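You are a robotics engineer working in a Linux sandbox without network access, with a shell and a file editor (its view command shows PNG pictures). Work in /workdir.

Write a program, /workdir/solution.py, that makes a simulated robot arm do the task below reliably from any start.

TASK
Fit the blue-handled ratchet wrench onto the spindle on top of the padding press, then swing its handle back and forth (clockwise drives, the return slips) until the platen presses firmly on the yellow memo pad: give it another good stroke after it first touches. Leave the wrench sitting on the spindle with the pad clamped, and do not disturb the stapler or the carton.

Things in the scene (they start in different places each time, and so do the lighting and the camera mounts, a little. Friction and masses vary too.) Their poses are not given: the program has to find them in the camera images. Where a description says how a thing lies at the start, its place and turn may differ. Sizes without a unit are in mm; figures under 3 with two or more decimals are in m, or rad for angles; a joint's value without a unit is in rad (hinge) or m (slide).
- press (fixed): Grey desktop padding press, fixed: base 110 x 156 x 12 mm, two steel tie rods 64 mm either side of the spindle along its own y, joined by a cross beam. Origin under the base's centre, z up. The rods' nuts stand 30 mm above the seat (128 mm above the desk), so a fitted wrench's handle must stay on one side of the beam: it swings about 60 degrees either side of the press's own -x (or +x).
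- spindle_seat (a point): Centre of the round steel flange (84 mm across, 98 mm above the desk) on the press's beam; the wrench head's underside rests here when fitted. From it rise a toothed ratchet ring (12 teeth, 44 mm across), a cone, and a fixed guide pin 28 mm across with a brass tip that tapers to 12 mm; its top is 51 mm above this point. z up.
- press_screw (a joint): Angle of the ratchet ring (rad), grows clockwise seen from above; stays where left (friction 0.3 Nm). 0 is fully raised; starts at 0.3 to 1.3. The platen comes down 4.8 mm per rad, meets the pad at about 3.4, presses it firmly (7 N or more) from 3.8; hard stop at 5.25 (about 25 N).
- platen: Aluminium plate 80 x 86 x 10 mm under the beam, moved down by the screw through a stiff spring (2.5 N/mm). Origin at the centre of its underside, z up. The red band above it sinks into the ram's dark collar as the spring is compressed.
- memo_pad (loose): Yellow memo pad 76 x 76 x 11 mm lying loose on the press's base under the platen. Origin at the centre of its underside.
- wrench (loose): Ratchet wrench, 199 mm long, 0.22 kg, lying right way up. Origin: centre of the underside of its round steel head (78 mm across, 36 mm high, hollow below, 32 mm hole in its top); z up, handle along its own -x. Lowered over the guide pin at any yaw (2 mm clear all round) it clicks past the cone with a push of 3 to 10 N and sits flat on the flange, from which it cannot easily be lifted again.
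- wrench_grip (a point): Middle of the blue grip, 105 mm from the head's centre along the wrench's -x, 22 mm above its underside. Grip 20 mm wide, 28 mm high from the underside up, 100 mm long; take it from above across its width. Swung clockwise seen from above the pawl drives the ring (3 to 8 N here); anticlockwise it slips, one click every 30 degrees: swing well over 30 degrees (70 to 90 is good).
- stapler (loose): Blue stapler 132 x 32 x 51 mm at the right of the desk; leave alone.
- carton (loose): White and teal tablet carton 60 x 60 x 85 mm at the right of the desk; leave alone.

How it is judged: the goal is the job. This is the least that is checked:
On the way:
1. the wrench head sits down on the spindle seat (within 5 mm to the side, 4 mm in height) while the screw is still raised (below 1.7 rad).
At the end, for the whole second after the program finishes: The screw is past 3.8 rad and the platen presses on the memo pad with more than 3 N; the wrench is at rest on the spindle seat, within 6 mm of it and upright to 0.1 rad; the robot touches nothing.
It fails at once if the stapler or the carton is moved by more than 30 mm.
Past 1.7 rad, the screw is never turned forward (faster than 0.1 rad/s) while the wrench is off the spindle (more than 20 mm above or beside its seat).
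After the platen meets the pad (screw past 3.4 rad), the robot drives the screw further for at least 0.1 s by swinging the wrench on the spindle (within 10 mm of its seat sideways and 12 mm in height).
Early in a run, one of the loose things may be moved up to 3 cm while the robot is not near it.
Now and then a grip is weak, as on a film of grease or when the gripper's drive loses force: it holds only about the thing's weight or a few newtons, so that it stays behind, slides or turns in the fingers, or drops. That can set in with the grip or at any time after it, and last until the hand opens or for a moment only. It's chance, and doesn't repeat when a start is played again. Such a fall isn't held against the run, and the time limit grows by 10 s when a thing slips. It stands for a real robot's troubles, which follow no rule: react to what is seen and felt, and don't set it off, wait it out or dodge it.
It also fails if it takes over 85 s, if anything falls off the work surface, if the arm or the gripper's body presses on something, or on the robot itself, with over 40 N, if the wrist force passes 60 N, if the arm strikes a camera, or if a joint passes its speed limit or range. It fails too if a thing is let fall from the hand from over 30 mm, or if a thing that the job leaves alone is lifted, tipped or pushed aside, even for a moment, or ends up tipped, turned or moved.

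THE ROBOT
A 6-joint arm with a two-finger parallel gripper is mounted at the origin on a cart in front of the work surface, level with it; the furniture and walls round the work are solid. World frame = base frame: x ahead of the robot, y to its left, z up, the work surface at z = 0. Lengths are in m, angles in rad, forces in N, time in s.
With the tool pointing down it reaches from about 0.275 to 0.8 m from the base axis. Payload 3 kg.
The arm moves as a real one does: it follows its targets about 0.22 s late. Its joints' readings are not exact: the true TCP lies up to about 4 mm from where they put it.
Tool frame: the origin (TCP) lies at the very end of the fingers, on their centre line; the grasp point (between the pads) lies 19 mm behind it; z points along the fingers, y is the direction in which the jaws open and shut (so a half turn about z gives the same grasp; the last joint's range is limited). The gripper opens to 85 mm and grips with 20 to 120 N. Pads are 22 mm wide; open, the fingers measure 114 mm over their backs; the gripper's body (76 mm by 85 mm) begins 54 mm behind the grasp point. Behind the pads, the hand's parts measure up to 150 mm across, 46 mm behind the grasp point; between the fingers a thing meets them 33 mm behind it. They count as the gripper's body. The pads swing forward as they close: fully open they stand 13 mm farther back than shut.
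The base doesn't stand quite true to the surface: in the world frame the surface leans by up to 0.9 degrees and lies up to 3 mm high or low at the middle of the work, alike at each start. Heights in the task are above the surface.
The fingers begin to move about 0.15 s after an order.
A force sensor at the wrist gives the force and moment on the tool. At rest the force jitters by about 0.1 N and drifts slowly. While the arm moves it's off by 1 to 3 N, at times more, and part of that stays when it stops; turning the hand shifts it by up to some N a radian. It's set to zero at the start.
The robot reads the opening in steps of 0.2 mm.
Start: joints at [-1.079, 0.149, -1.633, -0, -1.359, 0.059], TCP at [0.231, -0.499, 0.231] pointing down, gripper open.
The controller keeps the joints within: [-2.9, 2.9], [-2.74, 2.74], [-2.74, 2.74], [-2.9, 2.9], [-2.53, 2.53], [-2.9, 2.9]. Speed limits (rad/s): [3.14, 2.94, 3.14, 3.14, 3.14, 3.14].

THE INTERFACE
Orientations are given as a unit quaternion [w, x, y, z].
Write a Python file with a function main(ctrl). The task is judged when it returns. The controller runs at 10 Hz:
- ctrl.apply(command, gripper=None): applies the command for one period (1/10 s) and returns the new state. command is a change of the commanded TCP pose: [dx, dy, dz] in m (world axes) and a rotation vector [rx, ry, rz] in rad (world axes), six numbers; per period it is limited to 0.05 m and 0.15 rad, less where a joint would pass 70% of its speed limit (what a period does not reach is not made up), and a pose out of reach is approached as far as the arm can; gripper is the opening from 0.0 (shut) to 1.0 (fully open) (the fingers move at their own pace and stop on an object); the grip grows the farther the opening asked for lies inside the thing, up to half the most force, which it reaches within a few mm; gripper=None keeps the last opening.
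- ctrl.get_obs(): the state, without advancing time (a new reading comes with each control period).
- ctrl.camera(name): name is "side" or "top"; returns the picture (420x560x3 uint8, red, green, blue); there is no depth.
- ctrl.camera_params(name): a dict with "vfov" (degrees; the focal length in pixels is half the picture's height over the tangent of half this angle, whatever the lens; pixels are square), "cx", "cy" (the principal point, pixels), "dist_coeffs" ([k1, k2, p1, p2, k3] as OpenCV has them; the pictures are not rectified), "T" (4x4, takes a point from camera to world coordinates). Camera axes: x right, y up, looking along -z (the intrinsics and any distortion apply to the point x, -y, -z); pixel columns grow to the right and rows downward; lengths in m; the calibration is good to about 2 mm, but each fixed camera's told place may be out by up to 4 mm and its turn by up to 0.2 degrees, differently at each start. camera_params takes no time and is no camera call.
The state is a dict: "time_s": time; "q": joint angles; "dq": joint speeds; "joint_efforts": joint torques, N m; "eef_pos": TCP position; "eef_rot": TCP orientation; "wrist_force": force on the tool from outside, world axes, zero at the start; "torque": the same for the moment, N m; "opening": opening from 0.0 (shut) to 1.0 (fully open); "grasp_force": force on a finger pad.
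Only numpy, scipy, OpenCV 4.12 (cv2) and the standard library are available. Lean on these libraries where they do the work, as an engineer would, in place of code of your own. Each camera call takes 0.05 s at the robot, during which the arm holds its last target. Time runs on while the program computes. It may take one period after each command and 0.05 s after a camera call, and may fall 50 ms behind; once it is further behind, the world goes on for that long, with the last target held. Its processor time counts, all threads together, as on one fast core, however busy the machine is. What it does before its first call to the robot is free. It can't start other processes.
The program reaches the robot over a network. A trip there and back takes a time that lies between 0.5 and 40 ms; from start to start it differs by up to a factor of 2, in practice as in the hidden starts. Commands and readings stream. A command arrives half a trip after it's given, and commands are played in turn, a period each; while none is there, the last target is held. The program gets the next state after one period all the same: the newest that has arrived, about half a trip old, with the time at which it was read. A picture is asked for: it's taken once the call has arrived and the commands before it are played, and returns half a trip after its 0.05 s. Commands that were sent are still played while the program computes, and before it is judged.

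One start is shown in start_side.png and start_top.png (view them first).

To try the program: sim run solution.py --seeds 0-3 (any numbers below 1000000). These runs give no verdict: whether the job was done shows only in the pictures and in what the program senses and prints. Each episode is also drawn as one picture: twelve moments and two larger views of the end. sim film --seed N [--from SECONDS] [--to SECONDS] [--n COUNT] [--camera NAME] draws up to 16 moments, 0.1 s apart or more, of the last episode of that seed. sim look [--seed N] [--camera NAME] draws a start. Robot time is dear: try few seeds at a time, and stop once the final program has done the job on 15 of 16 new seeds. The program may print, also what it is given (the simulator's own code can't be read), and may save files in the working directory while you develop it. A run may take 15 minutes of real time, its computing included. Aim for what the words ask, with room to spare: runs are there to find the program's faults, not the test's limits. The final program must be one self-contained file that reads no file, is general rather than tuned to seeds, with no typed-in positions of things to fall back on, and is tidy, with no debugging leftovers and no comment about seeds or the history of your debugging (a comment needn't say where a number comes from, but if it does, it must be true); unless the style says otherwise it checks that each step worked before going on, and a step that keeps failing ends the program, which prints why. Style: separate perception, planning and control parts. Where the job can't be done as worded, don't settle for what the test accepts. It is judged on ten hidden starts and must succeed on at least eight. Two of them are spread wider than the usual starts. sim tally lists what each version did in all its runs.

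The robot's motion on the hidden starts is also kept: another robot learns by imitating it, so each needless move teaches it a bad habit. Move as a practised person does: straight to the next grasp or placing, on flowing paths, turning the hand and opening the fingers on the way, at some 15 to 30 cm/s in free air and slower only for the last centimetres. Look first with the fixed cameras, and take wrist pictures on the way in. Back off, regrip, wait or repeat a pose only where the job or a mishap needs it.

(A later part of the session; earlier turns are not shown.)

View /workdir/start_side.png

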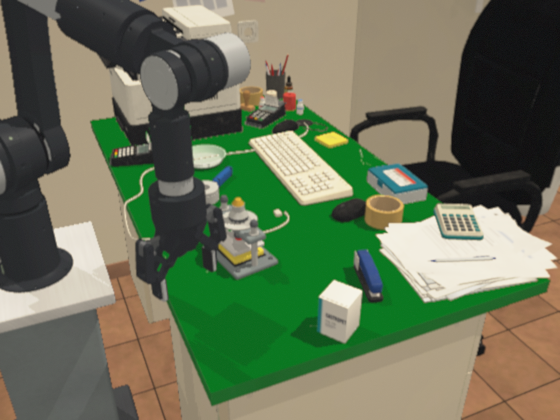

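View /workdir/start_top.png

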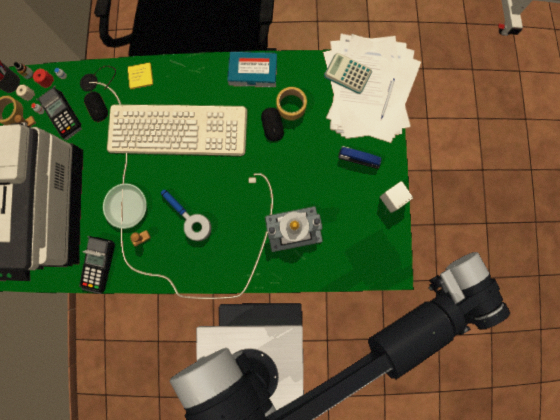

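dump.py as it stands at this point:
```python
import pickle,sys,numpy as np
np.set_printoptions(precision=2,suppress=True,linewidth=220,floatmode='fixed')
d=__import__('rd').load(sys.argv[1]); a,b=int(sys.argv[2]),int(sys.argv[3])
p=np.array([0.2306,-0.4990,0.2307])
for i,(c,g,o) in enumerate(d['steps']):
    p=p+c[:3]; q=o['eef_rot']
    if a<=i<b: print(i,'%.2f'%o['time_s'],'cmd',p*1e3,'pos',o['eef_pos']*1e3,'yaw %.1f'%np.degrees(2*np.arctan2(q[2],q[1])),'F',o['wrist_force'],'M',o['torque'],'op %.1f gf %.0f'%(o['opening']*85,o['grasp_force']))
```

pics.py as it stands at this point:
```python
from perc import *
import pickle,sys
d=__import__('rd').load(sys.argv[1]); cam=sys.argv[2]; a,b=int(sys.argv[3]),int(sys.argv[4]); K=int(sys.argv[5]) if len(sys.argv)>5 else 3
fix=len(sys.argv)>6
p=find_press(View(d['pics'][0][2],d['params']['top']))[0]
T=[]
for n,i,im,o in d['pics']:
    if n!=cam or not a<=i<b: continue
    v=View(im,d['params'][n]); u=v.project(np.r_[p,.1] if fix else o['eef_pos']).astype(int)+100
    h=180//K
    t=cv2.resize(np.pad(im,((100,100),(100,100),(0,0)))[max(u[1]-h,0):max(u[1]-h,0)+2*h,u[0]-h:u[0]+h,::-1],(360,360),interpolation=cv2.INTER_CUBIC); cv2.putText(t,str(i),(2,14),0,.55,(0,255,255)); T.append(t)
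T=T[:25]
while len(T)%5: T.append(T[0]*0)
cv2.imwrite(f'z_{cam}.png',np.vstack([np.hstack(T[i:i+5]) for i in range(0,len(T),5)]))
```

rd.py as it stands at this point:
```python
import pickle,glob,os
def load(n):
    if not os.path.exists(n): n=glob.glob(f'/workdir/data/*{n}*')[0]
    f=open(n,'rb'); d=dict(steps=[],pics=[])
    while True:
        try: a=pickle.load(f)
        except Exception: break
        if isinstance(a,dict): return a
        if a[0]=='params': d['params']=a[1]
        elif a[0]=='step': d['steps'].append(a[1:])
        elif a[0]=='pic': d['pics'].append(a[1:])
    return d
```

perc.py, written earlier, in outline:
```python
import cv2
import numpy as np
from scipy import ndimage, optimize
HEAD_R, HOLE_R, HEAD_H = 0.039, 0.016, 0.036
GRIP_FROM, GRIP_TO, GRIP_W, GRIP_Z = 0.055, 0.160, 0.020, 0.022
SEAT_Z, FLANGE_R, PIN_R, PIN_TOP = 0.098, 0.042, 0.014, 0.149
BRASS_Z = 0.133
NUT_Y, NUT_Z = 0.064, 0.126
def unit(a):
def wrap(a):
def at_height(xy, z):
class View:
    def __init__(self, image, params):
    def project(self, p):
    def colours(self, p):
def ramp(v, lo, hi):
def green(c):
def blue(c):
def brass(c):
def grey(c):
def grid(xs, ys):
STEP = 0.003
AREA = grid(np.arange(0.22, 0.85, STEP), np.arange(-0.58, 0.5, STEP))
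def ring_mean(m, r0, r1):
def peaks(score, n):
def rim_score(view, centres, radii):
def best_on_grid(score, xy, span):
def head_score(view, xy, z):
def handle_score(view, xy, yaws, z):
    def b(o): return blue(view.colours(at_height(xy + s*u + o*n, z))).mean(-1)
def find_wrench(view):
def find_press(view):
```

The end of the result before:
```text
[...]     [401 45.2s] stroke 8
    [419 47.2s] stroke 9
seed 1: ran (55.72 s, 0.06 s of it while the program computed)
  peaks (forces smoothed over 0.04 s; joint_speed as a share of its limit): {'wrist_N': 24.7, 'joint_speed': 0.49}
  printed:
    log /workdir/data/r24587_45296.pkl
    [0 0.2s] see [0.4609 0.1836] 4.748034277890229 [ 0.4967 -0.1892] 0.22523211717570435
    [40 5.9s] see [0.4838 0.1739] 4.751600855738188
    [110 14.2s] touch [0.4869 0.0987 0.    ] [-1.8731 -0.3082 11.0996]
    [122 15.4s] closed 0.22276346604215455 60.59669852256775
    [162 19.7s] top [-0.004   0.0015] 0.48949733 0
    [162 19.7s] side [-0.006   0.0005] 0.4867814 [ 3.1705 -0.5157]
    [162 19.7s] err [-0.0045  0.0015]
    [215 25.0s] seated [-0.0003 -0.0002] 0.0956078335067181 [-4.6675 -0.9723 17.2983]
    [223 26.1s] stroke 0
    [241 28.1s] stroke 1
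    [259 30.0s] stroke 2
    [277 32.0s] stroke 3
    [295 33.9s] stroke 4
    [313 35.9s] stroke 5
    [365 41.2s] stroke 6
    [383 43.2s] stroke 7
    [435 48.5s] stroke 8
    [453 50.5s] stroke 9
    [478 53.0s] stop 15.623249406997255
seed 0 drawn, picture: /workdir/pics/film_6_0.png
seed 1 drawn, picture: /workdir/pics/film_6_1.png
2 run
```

```bash
cd /workdir; python3 dump.py 22683 135 192 | cut -c1-170; python3 dump.py 45296 175 226; python3 pics.py 22683 side 128 999 4 fix; cp z_side.png z0.png; python3 pics.py 45296 side 160 999 4 fix
cat > plot.py <<'E'
import cv2,numpy as np
def plot(panels,name,W=1800,H=260):
    out=[]
    for title,series,(lo,hi) in panels:
        im=np.full((H,W,3),255,np.uint8)
        x0=min(np.min(s[0]) for s in series); x1=max(np.max(s[0]) for s in series)
        for v in np.linspace(lo,hi,11):
            y=int((hi-v)/(hi-lo)*(H-1)); cv2.line(im,(0,y),(W,y),(220,220,220)); cv2.putText(im,'%.3g'%v,(0,y+4),0,.4,(0,0,0))
        st=10**np.floor(np.log10((x1-x0)/4))
        for v in np.arange(np.ceil(x0/st)*st,x1,st):
            x=int((v-x0)/(x1-x0)*(W-50)+45); cv2.line(im,(x,0),(x,H),(220,220,220)); cv2.putText(im,'%.4g'%v,(x,H-4),0,.35,(0,0,0))
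        for (x,y),c in zip(series,[(200,0,0),(0,0,220),(0,150,0),(0,0,0),(200,0,200),(0,180,220),(120,120,0)]*3):
            P=np.c_[(np.array(x)-x0)/(x1-x0)*(W-50)+45,(hi-np.clip(y,lo,hi))/(hi-lo)*(H-1)].astype(np.int32); cv2.polylines(im,[P],False,c,1,cv2.LINE_AA)
            for p in P: cv2.circle(im,tuple(p),1,c,-1)
        cv2.putText(im,title,(60,16),0,.55,(0,0,0)); out.append(im)
    cv2.imwrite(name,np.vstack(out))
E
cat > t3.py <<'E'
from rd import *; from plot import *; from perc import unit
P=[]
for n,a in (('22683',189),('45296',223)):
    S=[s[2] for s in load(n)['steps']][a-1:]; i=np.arange(len(S))+a-1
    F=np.array([o['wrist_force'] for o in S]); M=np.array([o['torque'] for o in S]); y=np.unwrap([2*np.arctan2(o['eef_rot'][2],o['eef_rot'][1]) for o in S])
    h=y+(np.pi if np.cos(y[10])>0 else 0); r=unit(h); t=unit(h+np.pi/2)
    F-=F[0]; M-=M[0]
    Ft=(F[:,:2]*t).sum(1); Fr=(F[:,:2]*r).sum(1); Mr=(M[:,:2]*r).sum(1); Mt=(M[:,:2]*t).sum(1)
    P+=[(n+' Ft Fr Fz',[(i,Ft),(i,Fr),(i,F[:,2])],(-10,10)),('Mr/.155  Mz/.075  total, yaw',[(i,Mr/.155),(i,M[:,2]/.075),(i,Mr/.155+M[:,2]/.075),(i,(h-h.min())*-2)],(-4,16))]
plot(P,'z.png',H=330)
E
python3 t3.py
```

View /workdir/z.png

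View /workdir/z_side.png

View /workdir/z0.png

```text
135 16.98 cmd [439.38  76.13 139.73] pos [441.96  76.68 152.51] yaw -54.1 F [-0.59  0.09 -2.47] M [0.07 0.06 0.00] op 18.9 gf 61
136 17.07 cmd [439.38  76.13 138.73] pos [440.64  76.35 146.61] yaw -54.1 F [ 0.22 -0.34 -2.33] M [0.06 0.05 0.00] op 18.9 gf 61
137 17.18 cmd [439.38  76.13 137.73] pos [439.84  76.17 142.76] yaw -54.1 F [-0.34  0.22 -2.59] M [ 0.07  0.06 -0.00] op 18.9 gf 61
138 17.27 cmd [439.38  76.13 136.73] pos [439.68  76.11 140.66] yaw -54.1 F [-0.01 -0.06 -2.71] M [0.07 0.05 0.01] op 18.9 gf 61
139 17.38 cmd [439.38  76.13 135.73] pos [439.65  76.09 139.25] yaw -54.1 F [-0.19 -0.17 -2.95] M [ 0.07  0.06 -0.00] op 18.9 gf 61
140 17.48 cmd [439.38  76.13 134.73] pos [439.58  76.08 138.02] yaw -54.1 F [-0.03  0.15 -3.01] M [0.06 0.06 0.00] op 18.9 gf 61
141 17.57 cmd [439.38  76.13 133.73] pos [439.52  76.06 136.87] yaw -54.1 F [-0.49  0.19 -3.15] M [0.07 0.06 0.01] op 18.9 gf 61
142 17.68 cmd [439.38  76.13 132.73] pos [439.50  76.08 135.82] yaw -54.1 F [-0.63  0.25 -2.88] M [ 0.06  0.08 -0.00] op 18.9 gf 61
143 17.77 cmd [439.38  76.13 131.73] pos [439.46  76.06 134.77] yaw -54.1 F [-0.42  0.34 -2.78] M [0.07 0.06 0.01] op 18.9 gf 61
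144 17.88 cmd [439.38  76.13 130.73] pos [439.46  76.06 133.76] yaw -54.1 F [-0.15  0.39 -2.86] M [ 0.07  0.08 -0.00] op 18.9 gf 61
145 17.98 cmd [439.38  76.13 129.73] pos [439.43  76.06 132.72] yaw -54.1 F [-0.36  0.40 -2.30] M [ 0.06  0.05 -0.00] op 18.9 gf 61
146 18.07 cmd [439.38  76.13 128.73] pos [439.43  76.04 131.72] yaw -54.1 F [-0.03  0.45 -2.38] M [0.08 0.04 0.01] op 18.9 gf 61
147 18.18 cmd [439.38  76.13 127.73] pos [439.43  76.04 130.73] yaw -54.1 F [-0.11  0.03 -2.88] M [ 0.07  0.06 -0.00] op 18.9 gf 61
148 18.27 cmd [439.38  76.13 126.73] pos [439.43  76.05 129.72] yaw -54.1 F [-0.25 -0.02 -2.64] M [ 0.07  0.04 -0.00] op 18.9 gf 61
149 18.38 cmd [439.38  76.13 125.73] pos [439.44  76.05 128.72] yaw -54.1 F [-0.08  0.12 -2.23] M [ 0.05  0.06 -0.00] op 18.9 gf 61
150 18.48 cmd [439.38  76.13 124.73] pos [439.46  76.05 127.74] yaw -54.1 F [-0.04 -0.03 -2.65] M [0.07 0.05 0.00] op 18.9 gf 61
151 18.57 cmd [439.38  76.13 123.73] pos [439.43  76.04 126.71] yaw -54.1 F [-0.34  0.17 -2.23] M [0.06 0.05 0.00] op 18.9 gf 61
152 18.68 cmd [439.38  76.13 122.73] pos [439.45  76.05 125.73] yaw -54.1 F [-0.09  0.20 -2.61] M [0.07 0.06 0.01] op 18.9 gf 61
153 18.77 cmd [439.38  76.13 121.73] pos [439.44  76.05 124.73] yaw -54.1 F [-0.23  0.11 -2.44] M [0.08 0.07 0.01] op 18.9 gf 61
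154 18.88 cmd [439.38  76.13 120.73] pos [439.43  76.04 123.71] yaw -54.1 F [-0.20  0.30 -2.70] M [0.07 0.06 0.01] op 18.9 gf 61
155 18.98 cmd [439.38  76.13 119.73] pos [439.44  76.06 122.73] yaw -54.0 F [-0.28 -0.13 -2.82] M [0.06 0.05 0.01] op 18.9 gf 61
156 19.07 cmd [439.38  76.13 118.73] pos [439.54  76.06 121.77] yaw -54.0 F [ 0.36 -0.93 -1.97] M [-0.13 -0.12  0.00] op 18.9 gf 61
157 19.18 cmd [439.38  76.13 117.73] pos [439.74  76.12 120.92] yaw -54.0 F [ 0.56 -0.51 -1.31] M [-0.16 -0.17  0.02] op 18.9 gf 61
158 19.27 cmd [439.38  76.13 116.73] pos [439.65  76.07 119.88] yaw -54.0 F [ 0.36 -0.68 -1.50] M [-0.17 -0.17  0.02] op 18.9 gf 61
159 19.38 cmd [439.38  76.13 115.73] pos [439.50  76.05 118.79] yaw -54.0 F [ 0.08 -1.01 -1.91] M [-0.20 -0.12  0.00] op 18.9 gf 61
160 19.48 cmd [439.38  76.13 114.73] pos [439.39  76.02 117.71] yaw -54.0 F [ 0.03 -1.00 -1.72] M [-0.22 -0.09 -0.02] op 18.9 gf 61
161 19.57 cmd [439.38  76.13 113.73] pos [439.39  76.02 116.71] yaw -54.0 F [ 0.95 -0.80 -1.49] M [-0.19 -0.14  0.02] op 18.9 gf 61
162 19.68 cmd [439.38  76.13 112.73] pos [439.50  76.03 115.73] yaw -54.0 F [ 0.33 -0.69 -1.49] M [-0.20 -0.14  0.02] op 18.9 gf 61
163 19.77 cmd [439.38  76.13 111.73] pos [439.56  76.06 114.78] yaw -54.0 F [ 0.83 -0.77 -0.99] M [-0.22 -0.22  0.02] op 18.9 gf 61
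164 19.88 cmd [439.38  76.13 110.73] pos [439.56  76.05 113.79] yaw -54.0 F [ 0.31 -1.21 -1.34] M [-0.25 -0.20  0.01] op 18.9 gf 61
165 19.98 cmd [439.38  76.13 109.73] pos [439.43  76.01 112.74] yaw -54.0 F [ 0.45 -1.34 -1.10] M [-0.27 -0.16 -0.01] op 18.9 gf 61
166 20.07 cmd [439.38  76.13 108.73] pos [439.38  76.01 111.69] yaw -54.0 F [ 0.69 -0.90 -1.86] M [-0.21 -0.12 -0.01] op 18.9 gf 61
167 20.18 cmd [439.38  76.13 107.73] pos [439.30  75.99 110.62] yaw -54.0 F [ 0.54 -1.30 -1.74] M [-0.21 -0.10 -0.02] op 18.9 gf 61
168 20.27 cmd [439.38  76.13 106.73] pos [439.30  75.99 109.60] yaw -54.0 F [ 0.51 -1.50 -2.63] M [-0.19 -0.06 -0.02] op 18.9 gf 61
169 20.38 cmd [439.38  76.12 105.73] pos [439.34  76.00 108.62] yaw -54.0 F [ 0.61 -1.40 -2.40] M [-0.18 -0.08 -0.02] op 18.9 gf 61
170 20.48 cmd [439.38  76.12 104.73] pos [439.40  76.02 107.67] yaw -54.0 F [ 0.58 -1.21 -2.39] M [-0.18 -0.10 -0.01] op 18.9 gf 61
171 20.57 cmd [439.38  76.12 103.73] pos [439.43  76.03 106.71] yaw -54.0 F [ 0.79 -1.23 -2.41] M [-0.18 -0.09 -0.01] op 18.9 gf 61
172 20.68 cmd [439.38  76.12 102.73] pos [439.43  76.02 105.70] yaw -54.0 F [ 0.86 -1.10 -2.71] M [-0.17 -0.09 -0.02] op 18.9 gf 61
173 20.77 cmd [439.38  76.12 101.73] pos [439.43  76.00 104.71] yaw -54.0 F [ 0.29 -1.27 -2.32] M [-0.17 -0.09 -0.02] op 18.9 gf 61
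174 20.88 cmd [439.38  76.12 100.73] pos [439.48  76.05 103.73] yaw -54.0 F [ 2.32 -0.41 -2.71] M [ 0.03 -0.40  0.19] op 18.9 gf 61
175 20.98 cmd [439.44  76.12  99.73] pos [439.80  76.13 102.84] yaw -54.0 F [ 2.17 -0.50 -2.35] M [-0.03 -0.38  0.15] op 18.9 gf 61
176 21.07 cmd [439.49  76.11  98.73] pos [439.88  76.16 102.47] yaw -54.0 F [-1.83  1.40 12.43] M [-0.04  0.03 -0.05] op 18.9 gf 62
177 21.18 cmd [439.46  76.14  98.87] pos [440.03  76.17 102.28] yaw -54.0 F [-5.58  0.89 23.17] M [-0.28  0.55 -0.15] op 18.9 gf 64
178 21.27 cmd [439.46  76.14  98.87] pos [440.13  76.21 102.16] yaw -54.0 F [-7.15  1.34 29.94] M [-0.37  0.74 -0.22] op 18.9 gf 65
179 21.38 cmd [439.46  76.14  98.87] pos [440.22  76.21 102.13] yaw -54.0 F [-7.81  0.78 31.70] M [-0.49  0.83 -0.23] op 18.9 gf 65
180 21.48 cmd [439.46  76.14  98.87] pos [440.25  76.22 102.13] yaw -54.0 F [-8.13  0.90 32.51] M [-0.49  0.87 -0.24] op 18.9 gf 65
181 21.74 cmd [439.46  76.14 100.08] pos [440.24  76.22 102.11] yaw -54.0 F [-8.48  0.86 32.97] M [-0.48  0.94 -0.23] op 18.9 gf 65
182 21.84 cmd [439.46  76.14 102.52] pos [440.26  76.23 102.13] yaw -54.0 F [-8.36  0.98 33.00] M [-0.47  0.94 -0.24] op 18.9 gf 65
183 21.94 cmd [439.46  76.14 103.73] pos [440.24  76.22 102.11] yaw -54.0 F [-8.44  1.01 32.97] M [-0.48  0.93 -0.24] op 18.9 gf 65
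184 22.04 cmd [439.46  76.14 103.73] pos [440.25  76.21 102.12] yaw -54.0 F [-8.42  0.97 32.95] M [-0.48  0.93 -0.25] op 18.9 gf 65
185 22.14 cmd [439.46  76.14 103.73] pos [440.27  76.21 101.95] yaw -54.0 F [4.50 1.66 2.93] M [ 0.12 -0.41  0.01] op 20.3 gf 1
186 22.24 cmd [439.46  76.14 103.73] pos [440.06  76.16 101.79] yaw -54.0 F [-0.83  0.20 -0.27] M [ 0.01  0.03 -0.01] op 24.7 gf 0
187 22.34 cmd [439.46  76.14 103.73] pos [439.73  76.08 101.81] yaw -54.0 F [-0.19  0.37 -0.19] M [0.01 0.00 0.00] op 24.7 gf 0
188 22.44 cmd [439.46  76.14 103.73] pos [438.88  75.86 101.82] yaw -54.0 F [-0.23  0.40 -0.06] M [ 0.01  0.01 -0.00] op 24.7 gf 0
189 22.72 cmd [438.60  75.51 103.73] pos [438.45  75.75 102.35] yaw -54.0 F [-0.10  0.05 -0.03] M [ 0.01  0.00 -0.00] op 24.7 gf 0
190 22.82 cmd [436.14  73.59 103.73] pos [438.72  75.82 103.29] yaw -53.8 F [ 0.14  0.64 -0.31] M [ 0.01  0.01 -0.00] op 24.7 gf 0
191 22.92 cmd [432.31  70.25 103.73] pos [439.23  75.90 104.74] yaw -52.8 F [-0.51  0.69  0.46] M [ 0.02  0.01 -0.00] op 24.7 gf 0
175 21.13 cmd [ 434.46 -156.46  132.95] pos [ 434.59 -156.74  135.90] yaw -27.1 F [ 0.18  0.46 -2.21] M [0.03 0.06 0.02] op 18.9 gf 60
176 21.23 cmd [ 434.46 -156.46  131.95] pos [ 434.58 -156.74  134.88] yaw -27.1 F [ 0.11  0.26 -2.35] M [0.04 0.06 0.00] op 18.9 gf 60
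177 21.33 cmd [ 434.46 -156.46  130.95] pos [ 434.58 -156.72  133.87] yaw -27.1 F [ 0.36  0.51 -2.04] M [ 0.03  0.06 -0.00] op 18.9 gf 60
178 21.43 cmd [ 434.46 -156.46  129.95] pos [ 434.59 -156.73  132.87] yaw -27.1 F [ 0.31  0.37 -1.87] M [0.04 0.07 0.01] op 18.9 gf 60
179 21.53 cmd [ 434.46 -156.46  128.95] pos [ 434.58 -156.72  131.87] yaw -27.1 F [-0.03  0.54 -1.80] M [0.04 0.04 0.01] op 18.9 gf 60
180 21.63 cmd [ 434.46 -156.46  127.95] pos [ 434.57 -156.72  130.87] yaw -27.1 F [ 0.49  0.21 -1.96] M [ 0.02  0.05 -0.00] op 18.9 gf 60
181 21.73 cmd [ 434.46 -156.46  126.95] pos [ 434.57 -156.71  129.85] yaw -27.1 F [ 0.28  0.07 -1.56] M [0.03 0.06 0.02] op 18.9 gf 60
182 21.83 cmd [ 434.46 -156.46  125.95] pos [ 434.56 -156.73  128.86] yaw -27.1 F [ 0.40  0.47 -1.65] M [0.03 0.05 0.00] op 18.9 gf 60
183 21.93 cmd [ 434.46 -156.46  124.95] pos [ 434.54 -156.72  127.85] yaw -27.1 F [ 0.26  0.48 -2.17] M [ 0.02  0.06 -0.00] op 18.9 gf 60
184 22.03 cmd [ 434.46 -156.46  123.95] pos [ 434.56 -156.71  126.85] yaw -27.1 F [ 0.23  0.46 -2.36] M [0.04 0.06 0.00] op 18.9 gf 60
185 22.13 cmd [ 434.46 -156.46  122.95] pos [ 434.56 -156.72  125.85] yaw -27.1 F [ 0.46  0.52 -2.28] M [0.02 0.05 0.00] op 18.9 gf 60
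186 22.23 cmd [ 434.46 -156.46  121.95] pos [ 434.56 -156.73  124.86] yaw -27.1 F [ 0.57  0.35 -2.05] M [0.04 0.04 0.01] op 18.9 gf 60
187 22.33 cmd [ 434.46 -156.46  120.95] pos [ 434.55 -156.71  123.85] yaw -27.1 F [ 0.28  0.36 -1.76] M [ 0.03  0.06 -0.00] op 18.9 gf 60
188 22.43 cmd [ 434.46 -156.46  119.95] pos [ 434.56 -156.73  122.85] yaw -27.1 F [ 0.40  0.29 -1.94] M [0.03 0.05 0.00] op 18.9 gf 60
189 22.53 cmd [ 434.46 -156.46  118.95] pos [ 434.57 -156.73  121.86] yaw -27.1 F [ 0.20  0.41 -1.89] M [0.02 0.05 0.02] op 18.9 gf 60
190 22.63 cmd [ 434.46 -156.46  117.95] pos [ 434.69 -156.79  120.92] yaw -27.1 F [ 0.59 -0.00 -1.24] M [-0.02 -0.10  0.02] op 18.9 gf 61
191 22.73 cmd [ 434.46 -156.46  116.95] pos [ 434.93 -156.83  120.04] yaw -27.1 F [ 1.23 -0.35 -1.15] M [-0.10 -0.19  0.01] op 18.9 gf 61
192 22.83 cmd [ 434.46 -156.46  115.95] pos [ 434.88 -156.82  119.05] yaw -27.1 F [ 1.57  0.18 -0.35] M [-0.08 -0.30  0.04] op 18.9 gf 61
193 22.93 cmd [ 434.46 -156.46  114.95] pos [ 434.87 -156.81  118.05] yaw -27.1 F [ 1.79  0.34 -0.41] M [-0.08 -0.27  0.02] op 18.9 gf 61
194 23.03 cmd [ 434.46 -156.46  113.95] pos [ 434.72 -156.77  116.94] yaw -27.1 F [ 1.47  0.23 -0.77] M [-0.10 -0.29  0.03] op 18.9 gf 61
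195 23.13 cmd [ 434.46 -156.46  112.95] pos [ 434.70 -156.77  115.93] yaw -27.1 F [ 1.31  0.03 -0.91] M [-0.11 -0.31  0.03] op 18.9 gf 61
196 23.23 cmd [ 434.46 -156.46  111.95] pos [ 434.66 -156.75  114.90] yaw -27.1 F [ 1.81 -0.05 -0.52] M [-0.10 -0.31  0.03] op 18.9 gf 61
197 23.33 cmd [ 434.46 -156.46  110.95] pos [ 434.62 -156.76  113.88] yaw -27.1 F [ 1.30  0.06 -0.39] M [-0.12 -0.31  0.04] op 18.9 gf 61
198 23.43 cmd [ 434.46 -156.46  109.95] pos [ 434.61 -156.74  112.86] yaw -27.1 F [ 1.67  0.15 -0.55] M [-0.11 -0.32  0.03] op 18.9 gf 61
199 23.53 cmd [ 434.46 -156.46  108.95] pos [ 434.62 -156.75  111.89] yaw -27.1 F [ 1.70 -0.10 -0.67] M [-0.13 -0.33  0.03] op 18.9 gf 61
200 23.63 cmd [ 434.46 -156.46  107.95] pos [ 434.60 -156.74  110.88] yaw -27.1 F [ 1.40 -0.28 -1.34] M [-0.11 -0.28  0.03] op 18.9 gf 61
201 23.73 cmd [ 434.46 -156.46  106.95] pos [ 434.44 -156.71  109.75] yaw -27.1 F [ 1.38 -0.35 -1.57] M [-0.12 -0.26  0.00] op 18.9 gf 61
202 23.83 cmd [ 434.46 -156.46  105.95] pos [ 434.41 -156.69  108.72] yaw -27.1 F [ 1.83 -0.52 -1.80] M [-0.10 -0.21  0.00] op 18.9 gf 61
203 23.93 cmd [ 434.47 -156.47  104.95] pos [ 434.48 -156.72  107.77] yaw -27.1 F [ 1.75 -0.33 -2.00] M [-0.08 -0.21  0.02] op 18.9 gf 61
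204 24.03 cmd [ 434.48 -156.47  103.95] pos [ 434.55 -156.73  106.83] yaw -27.1 F [ 1.89 -0.12 -1.90] M [-0.09 -0.22  0.02] op 18.9 gf 61
205 24.13 cmd [ 434.48 -156.47  102.95] pos [ 434.55 -156.73  105.84] yaw -27.1 F [ 1.32 -0.20 -1.67] M [-0.10 -0.21  0.02] op 18.9 gf 61
206 24.23 cmd [ 434.48 -156.47  101.95] pos [ 434.56 -156.75  104.85] yaw -27.1 F [ 1.46 -0.14 -1.76] M [-0.09 -0.21  0.02] op 18.9 gf 61
207 24.33 cmd [ 434.48 -156.47  100.95] pos [ 434.56 -156.73  103.85] yaw -27.1 F [ 1.67 -0.66 -1.73] M [-0.09 -0.21 -0.00] op 18.9 gf 61
208 24.43 cmd [ 434.49 -156.47   99.95] pos [ 434.45 -156.78  102.83] yaw -27.1 F [-0.70 -3.04 -1.96] M [-0.54  0.19 -0.26] op 18.9 gf 61
209 24.53 cmd [ 434.45 -156.58   98.95] pos [ 434.35 -157.00  102.00] yaw -27.1 F [-1.90 -1.19  6.12] M [-0.26  0.06 -0.18] op 18.9 gf 62
210 24.63 cmd [ 434.40 -156.62   98.38] pos [ 434.73 -157.17  101.81] yaw -27.1 F [-4.35 -0.76 15.12] M [-0.18  0.30 -0.23] op 18.9 gf 63
211 24.73 cmd [ 434.20 -156.66   98.71] pos [ 434.92 -157.31  101.65] yaw -27.1 F [-5.97  0.10 22.59] M [-0.08  0.50 -0.26] op 18.9 gf 64
212 24.83 cmd [ 434.20 -156.66   98.71] pos [ 435.06 -157.39  101.59] yaw -27.1 F [-6.88 -0.05 23.96] M [-0.11  0.57 -0.30] op 18.9 gf 64
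213 24.93 cmd [ 434.20 -156.66   98.71] pos [ 435.16 -157.44  101.59] yaw -27.1 F [-6.90 -0.30 23.57] M [-0.14  0.61 -0.30] op 18.9 gf 64
214 25.03 cmd [ 434.20 -156.66   98.71] pos [ 435.18 -157.45  101.62] yaw -27.1 F [-6.92 -0.33 23.59] M [-0.13  0.62 -0.31] op 18.9 gf 64
215 25.27 cmd [ 434.20 -156.66  100.27] pos [ 435.18 -157.45  101.62] yaw -27.1 F [-6.97 -0.43 23.71] M [-0.13  0.62 -0.31] op 18.9 gf 64
216 25.38 cmd [ 434.20 -156.66  103.39] pos [ 435.20 -157.45  101.62] yaw -27.1 F [-7.04 -0.38 23.53] M [-0.15  0.63 -0.31] op 18.9 gf 64
217 25.48 cmd [ 434.20 -156.66  104.95] pos [ 435.17 -157.46  101.61] yaw -27.1 F [-6.89 -0.25 23.60] M [-0.13  0.63 -0.31] op 18.9 gf 64
218 25.57 cmd [ 434.20 -156.66  104.95] pos [ 435.18 -157.45  101.60] yaw -27.1 F [-6.97 -0.36 23.58] M [-0.15  0.63 -0.30] op 18.9 gf 64
219 25.68 cmd [ 434.20 -156.66  104.95] pos [ 434.89 -157.26  101.32] yaw -27.0 F [-0.66  0.65 -1.50] M [0.05 0.09 0.01] op 21.2 gf 0
220 25.77 cmd [ 434.20 -156.66  104.95] pos [ 434.27 -157.13  101.39] yaw -27.0 F [ 0.41  0.68 -0.45] M [ 0.02 -0.07 -0.01] op 24.7 gf 0
221 25.88 cmd [ 434.20 -156.66  104.95] pos [ 433.26 -156.83  101.41] yaw -27.0 F [1.09 0.86 0.07] M [ 0.04 -0.09 -0.00] op 24.7 gf 0
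222 25.98 cmd [ 434.20 -156.66  104.95] pos [ 432.91 -156.73  102.04] yaw -27.0 F [ 0.60  0.88 -0.55] M [ 0.05 -0.06  0.01] op 24.7 gf 0
223 26.22 cmd [ 433.73 -157.60  104.95] pos [ 432.93 -157.20  104.06] yaw -27.1 F [ 0.52  0.80 -0.46] M [ 0.05 -0.02 -0.01] op 24.7 gf 0
224 26.32 cmd [ 432.40 -160.43  104.95] pos [ 432.79 -157.58  104.32] yaw -26.8 F [ 0.96  0.92 -0.53] M [ 0.05 -0.05 -0.01] op 24.7 gf 0
225 26.42 cmd [ 430.50 -165.14  104.95] pos [ 432.45 -158.65  104.57] yaw -25.8 F [ 0.19  0.68 -0.70] M [ 0.06 -0.04  0.02] op 24.7 gf 0
```

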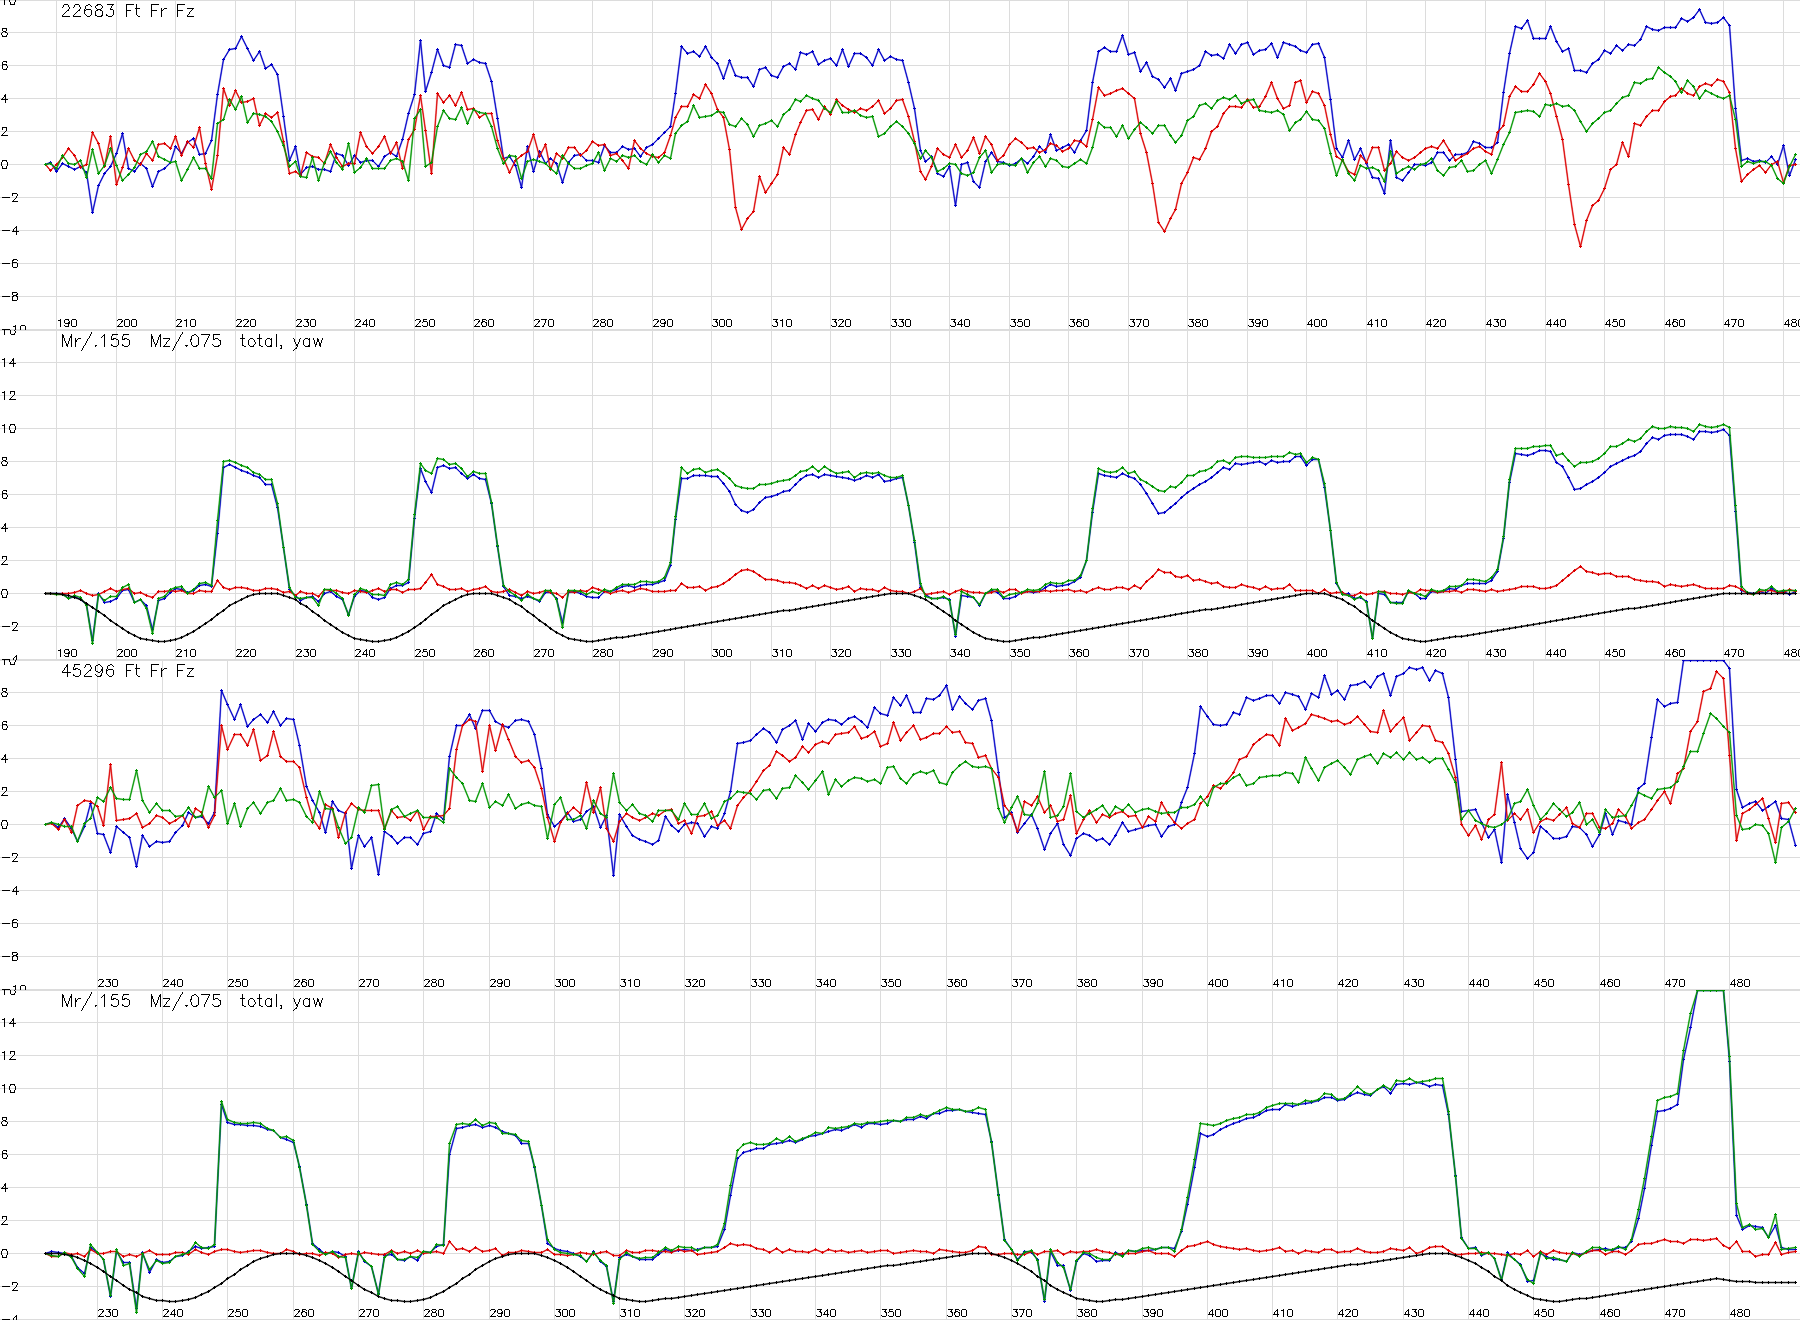

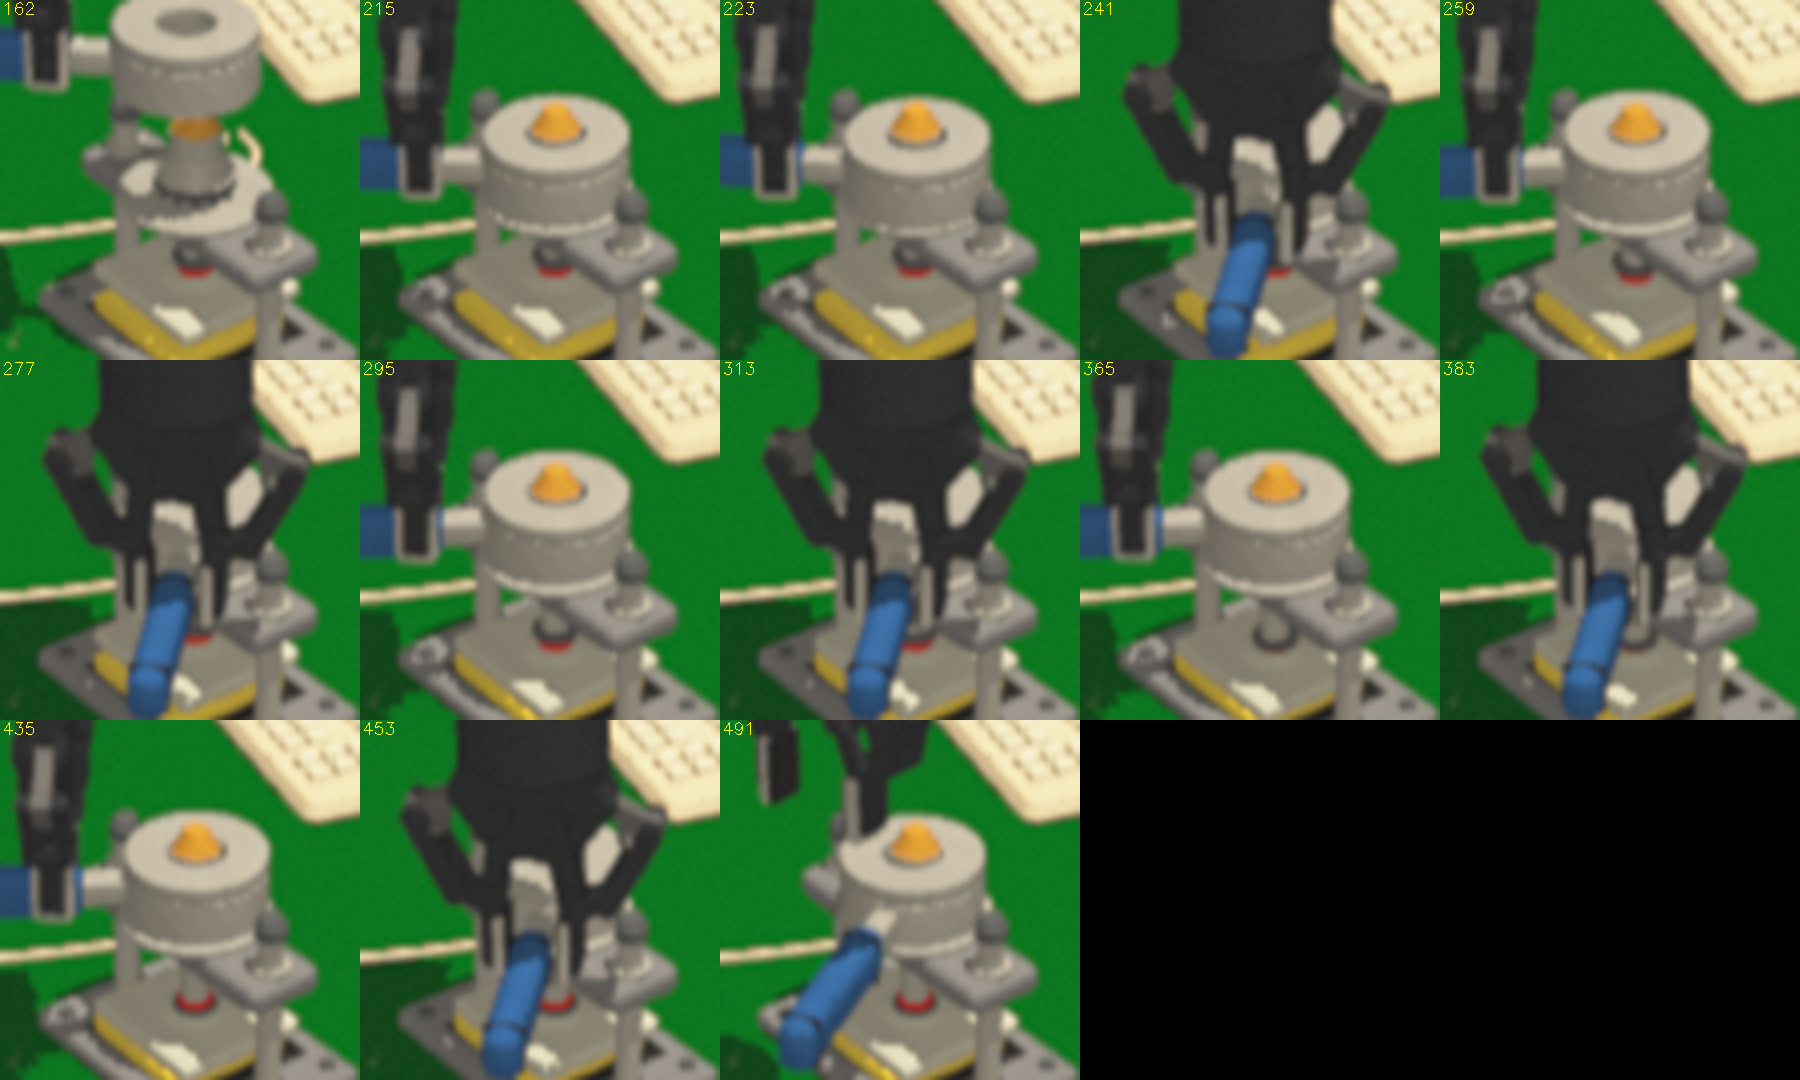

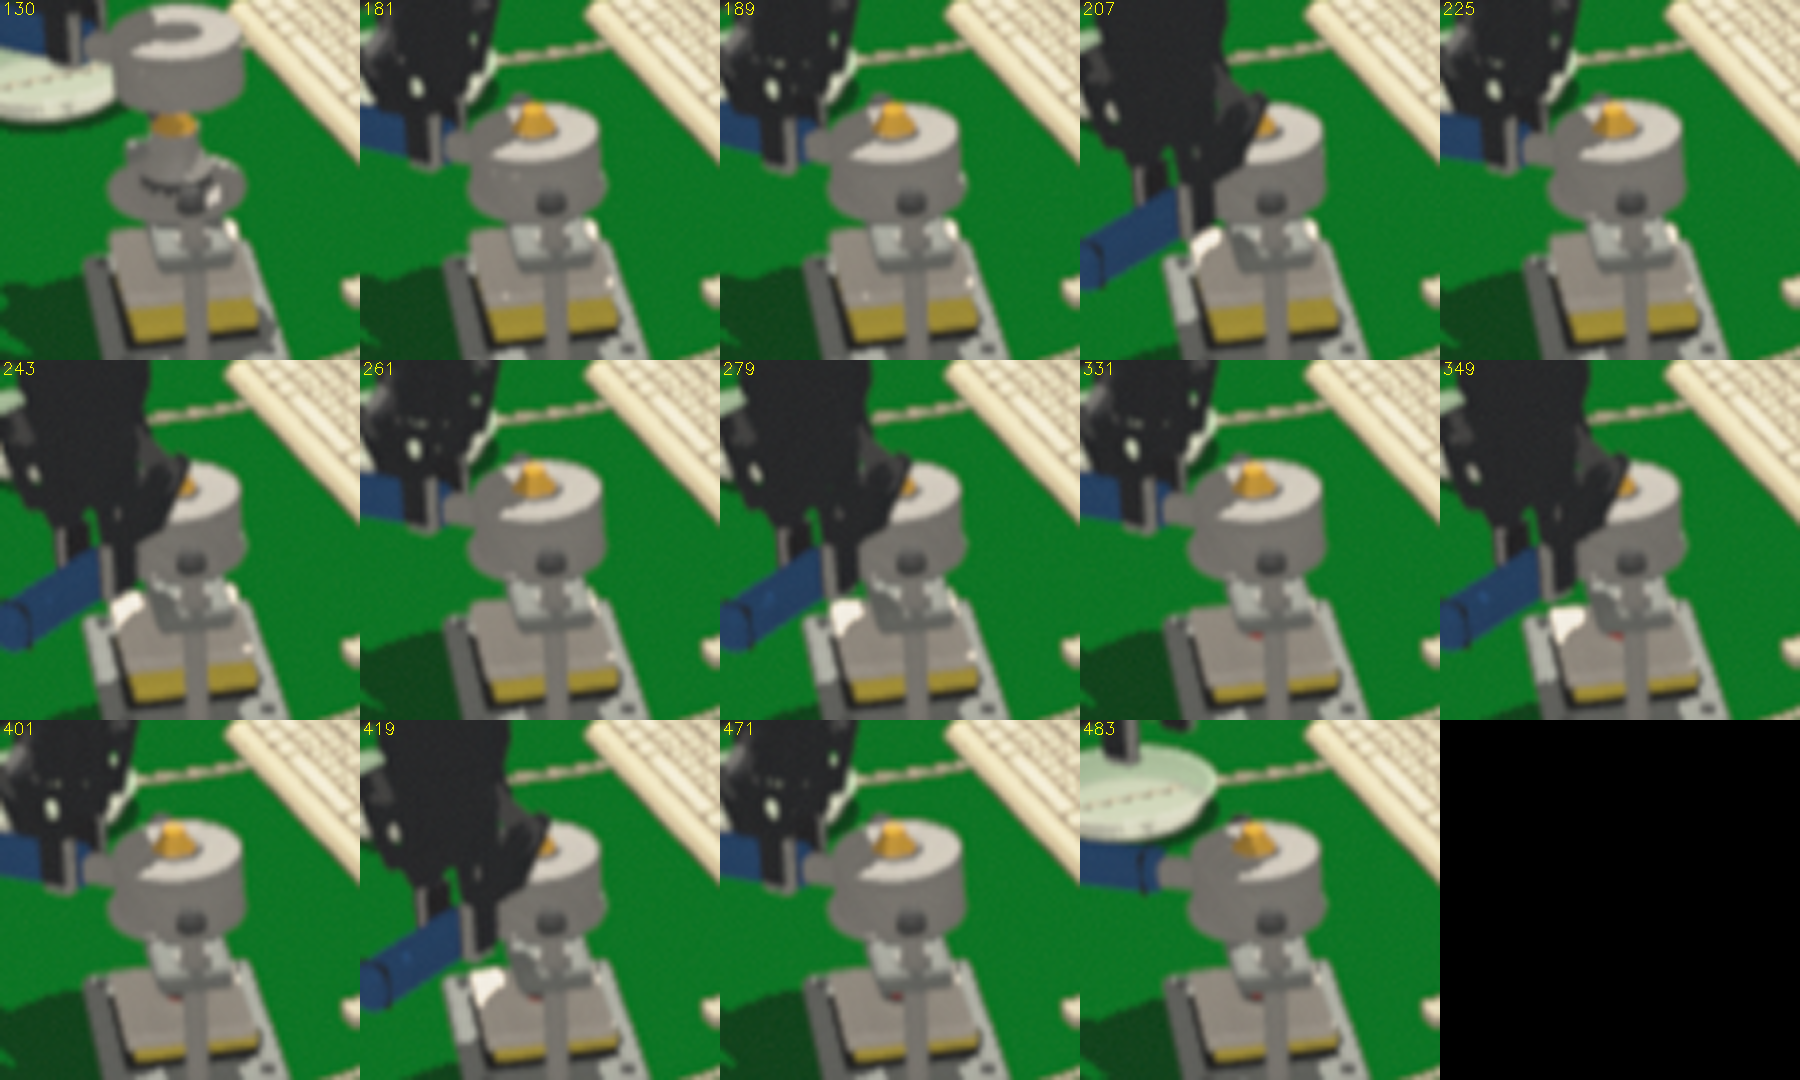

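```bash
cd /workdir; cat > t4.py <<'E'
from rd import *; from perc import *
np.set_printoptions(precision=3,suppress=True,linewidth=200)
for n,a in (('22683',189),('45296',223)):
    d=load(n)
    for c,i,im,o in d['pics']:
        if c=='top' and i<60:
            w,y,s=find_wrench(View(im,d['params'][c])); print(i,'%.2f'%o['time_s'],w,'%.3f'%y,np.array(s),'dist %.3f'%np.linalg.norm(o['eef_pos']-np.r_[w,0]))
    S=[s[2] for s in d['steps']][a-1:]
    M=np.array([o['torque'] for o in S]); y=np.unwrap([2*np.arctan2(o['eef_rot'][2],o['eef_rot'][1]) for o in S]); h=y+(np.pi if np.cos(y[10])>0 else 0)
    M-=M[0]; f=(M[:,:2]*unit(h)).sum(1)/.155+M[:,2]/.075
    on=f>4
    for k in np.nonzero(np.diff(on.astype(int)))[0]: print('  ',k+a,'on' if on[k+1] else 'off',np.degrees(h[k-1:k+3]-h.min()),f[k-1:k+3])
E
python3 t4.py
```

```text
0 0.07 [ 0.601 -0.211] 3.004 [0.961 0.863 0.497] dist 0.523
4 0.69 [ 0.601 -0.211] 3.006 [0.961 0.865 0.497] dist 0.504
8 1.26 [ 0.601 -0.211] 3.006 [0.961 0.867 0.497] dist 0.424
12 1.83 [ 0.601 -0.211] 3.004 [0.961 0.867 0.499] dist 0.360
15 2.30 [ 0.601 -0.211] 3.006 [0.961 0.864 0.499] dist 0.351
18 2.77 [ 0.601 -0.211] 3.004 [0.961 0.868 0.497] dist 0.351
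21 3.25 [ 0.601 -0.211] 3.004 [0.961 0.865 0.498] dist 0.351
24 3.72 [ 0.604 -0.228] 3.005 [0.95  0.972 0.499] dist 0.342
27 4.19 [ 0.604 -0.228] 3.004 [0.952 0.971 0.501] dist 0.342
30 4.66 [ 0.604 -0.228] 3.004 [0.95  0.971 0.498] dist 0.342
33 5.13 [ 0.604 -0.228] 3.004 [0.951 0.971 0.501] dist 0.342
36 5.60 [ 0.604 -0.228] 3.005 [0.95  0.97  0.499] dist 0.342
36 5.78 [ 0.604 -0.228] 3.005 [0.949 0.97  0.501] dist 0.342
41 6.36 [ 0.604 -0.228] 3.004 [0.95  0.973 0.498] dist 0.310
46 7.03 [ 0.605 -0.228] 2.842 [0.508 0.006 0.251] dist 0.235
53 7.90 [ 0.512 -0.432] 0.225 [0.431 0.114 0.165] dist 0.275
57 8.47 [ 0.625 -0.182] 4.995 [0.372 0.191 0.12 ] dist 0.120
   217 on [52.872 45.063 37.144 29.389] [0.633 0.491 4.403 8.001]
   228 off [0.115 1.015 3.195 6.759] [6.889 5.445 2.807 0.356]
   250 on [72.743 66.98  60.276 52.838] [0.51  0.856 4.804 7.869]
   264 off [0.114 1.008 3.187 6.757] [7.28  5.524 2.881 0.492]
   294 on [64.57  62.889 61.197 59.502] [0.924 1.855 4.633 7.618]
   334 off [0.186 1.093 3.275 6.837] [7.153 5.328 3.19  0.618]
   364 on [64.542 62.858 61.167 59.463] [1.071 2.003 5.147 7.592]
   404 off [0.155 1.064 3.245 6.81 ] [8.121 6.672 3.841 0.657]
   434 on [64.507 62.819 61.118 59.411] [1.457 3.476 6.935 8.794]
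   473 off [0.117 0.042 0.    0.096] [10.046  5.35   0.417  0.048]
0 0.07 [0.461 0.184] 4.748 [0.973 0.98  0.488] dist 0.756
4 0.68 [0.461 0.184] 4.750 [0.973 0.978 0.49 ] dist 0.743
8 1.22 [0.461 0.184] 4.750 [0.973 0.984 0.49 ] dist 0.677
12 1.76 [0.461 0.184] 4.750 [0.973 0.98  0.489] dist 0.578
16 2.30 [0.46  0.184] 4.752 [0.973 0.979 0.488] dist 0.476
20 2.85 [0.484 0.174] 4.750 [0.975 0.943 0.489] dist 0.404
25 3.50 [0.484 0.174] 4.751 [0.973 0.935 0.489] dist 0.381
28 3.95 [0.484 0.174] 4.752 [0.973 0.94  0.49 ] dist 0.380
31 4.40 [0.484 0.174] 4.751 [0.971 0.938 0.492] dist 0.380
34 4.86 [0.484 0.174] 4.751 [0.973 0.939 0.49 ] dist 0.380
37 5.31 [0.484 0.174] 4.751 [0.973 0.941 0.488] dist 0.380
40 5.75 [0.484 0.174] 4.752 [0.972 0.941 0.488] dist 0.380
40 5.89 [0.484 0.174] 4.752 [0.969 0.941 0.49 ] dist 0.380
45 6.47 [0.484 0.174] 4.752 [0.972 0.94  0.489] dist 0.374
50 7.12 [0.484 0.174] 4.754 [0.972 0.623 0.49 ] dist 0.349
55 7.78 [ 0.559 -0.407] 5.888 [0.427 0.101 0.167] dist 0.452
   249 on [66.584 59.78  52.294 44.389] [0.307 0.553 9.249 8.134]
   262 off [0.129 1.239 3.671 7.253] [6.849 5.215 2.925 0.556]
   284 on [72.49  66.515 59.715 52.193] [0.524 0.493 6.696 7.814]
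   298 off [0.053 1.165 3.597 7.178] [6.785 5.244 2.924 0.806]
   327 on [66.044 64.363 62.685 60.99 ] [0.545 1.806 4.103 6.233]
   368 off [0.048 1.172 3.605 7.19 ] [8.734 6.729 3.507 0.796]
   398 on [64.328 62.65  60.965 59.267] [1.468 3.408 5.677 7.865]
   439 off [ 1.12   3.554  7.146 11.905] [8.596 4.655 0.879 0.271]
   467 on [66.013 64.335 62.657 60.968] [0.854 2.642 4.57  7.103]
   481 off [45.17  47.531 48.976 49.761] [20.216 11.931  2.993  1.56 ]
```

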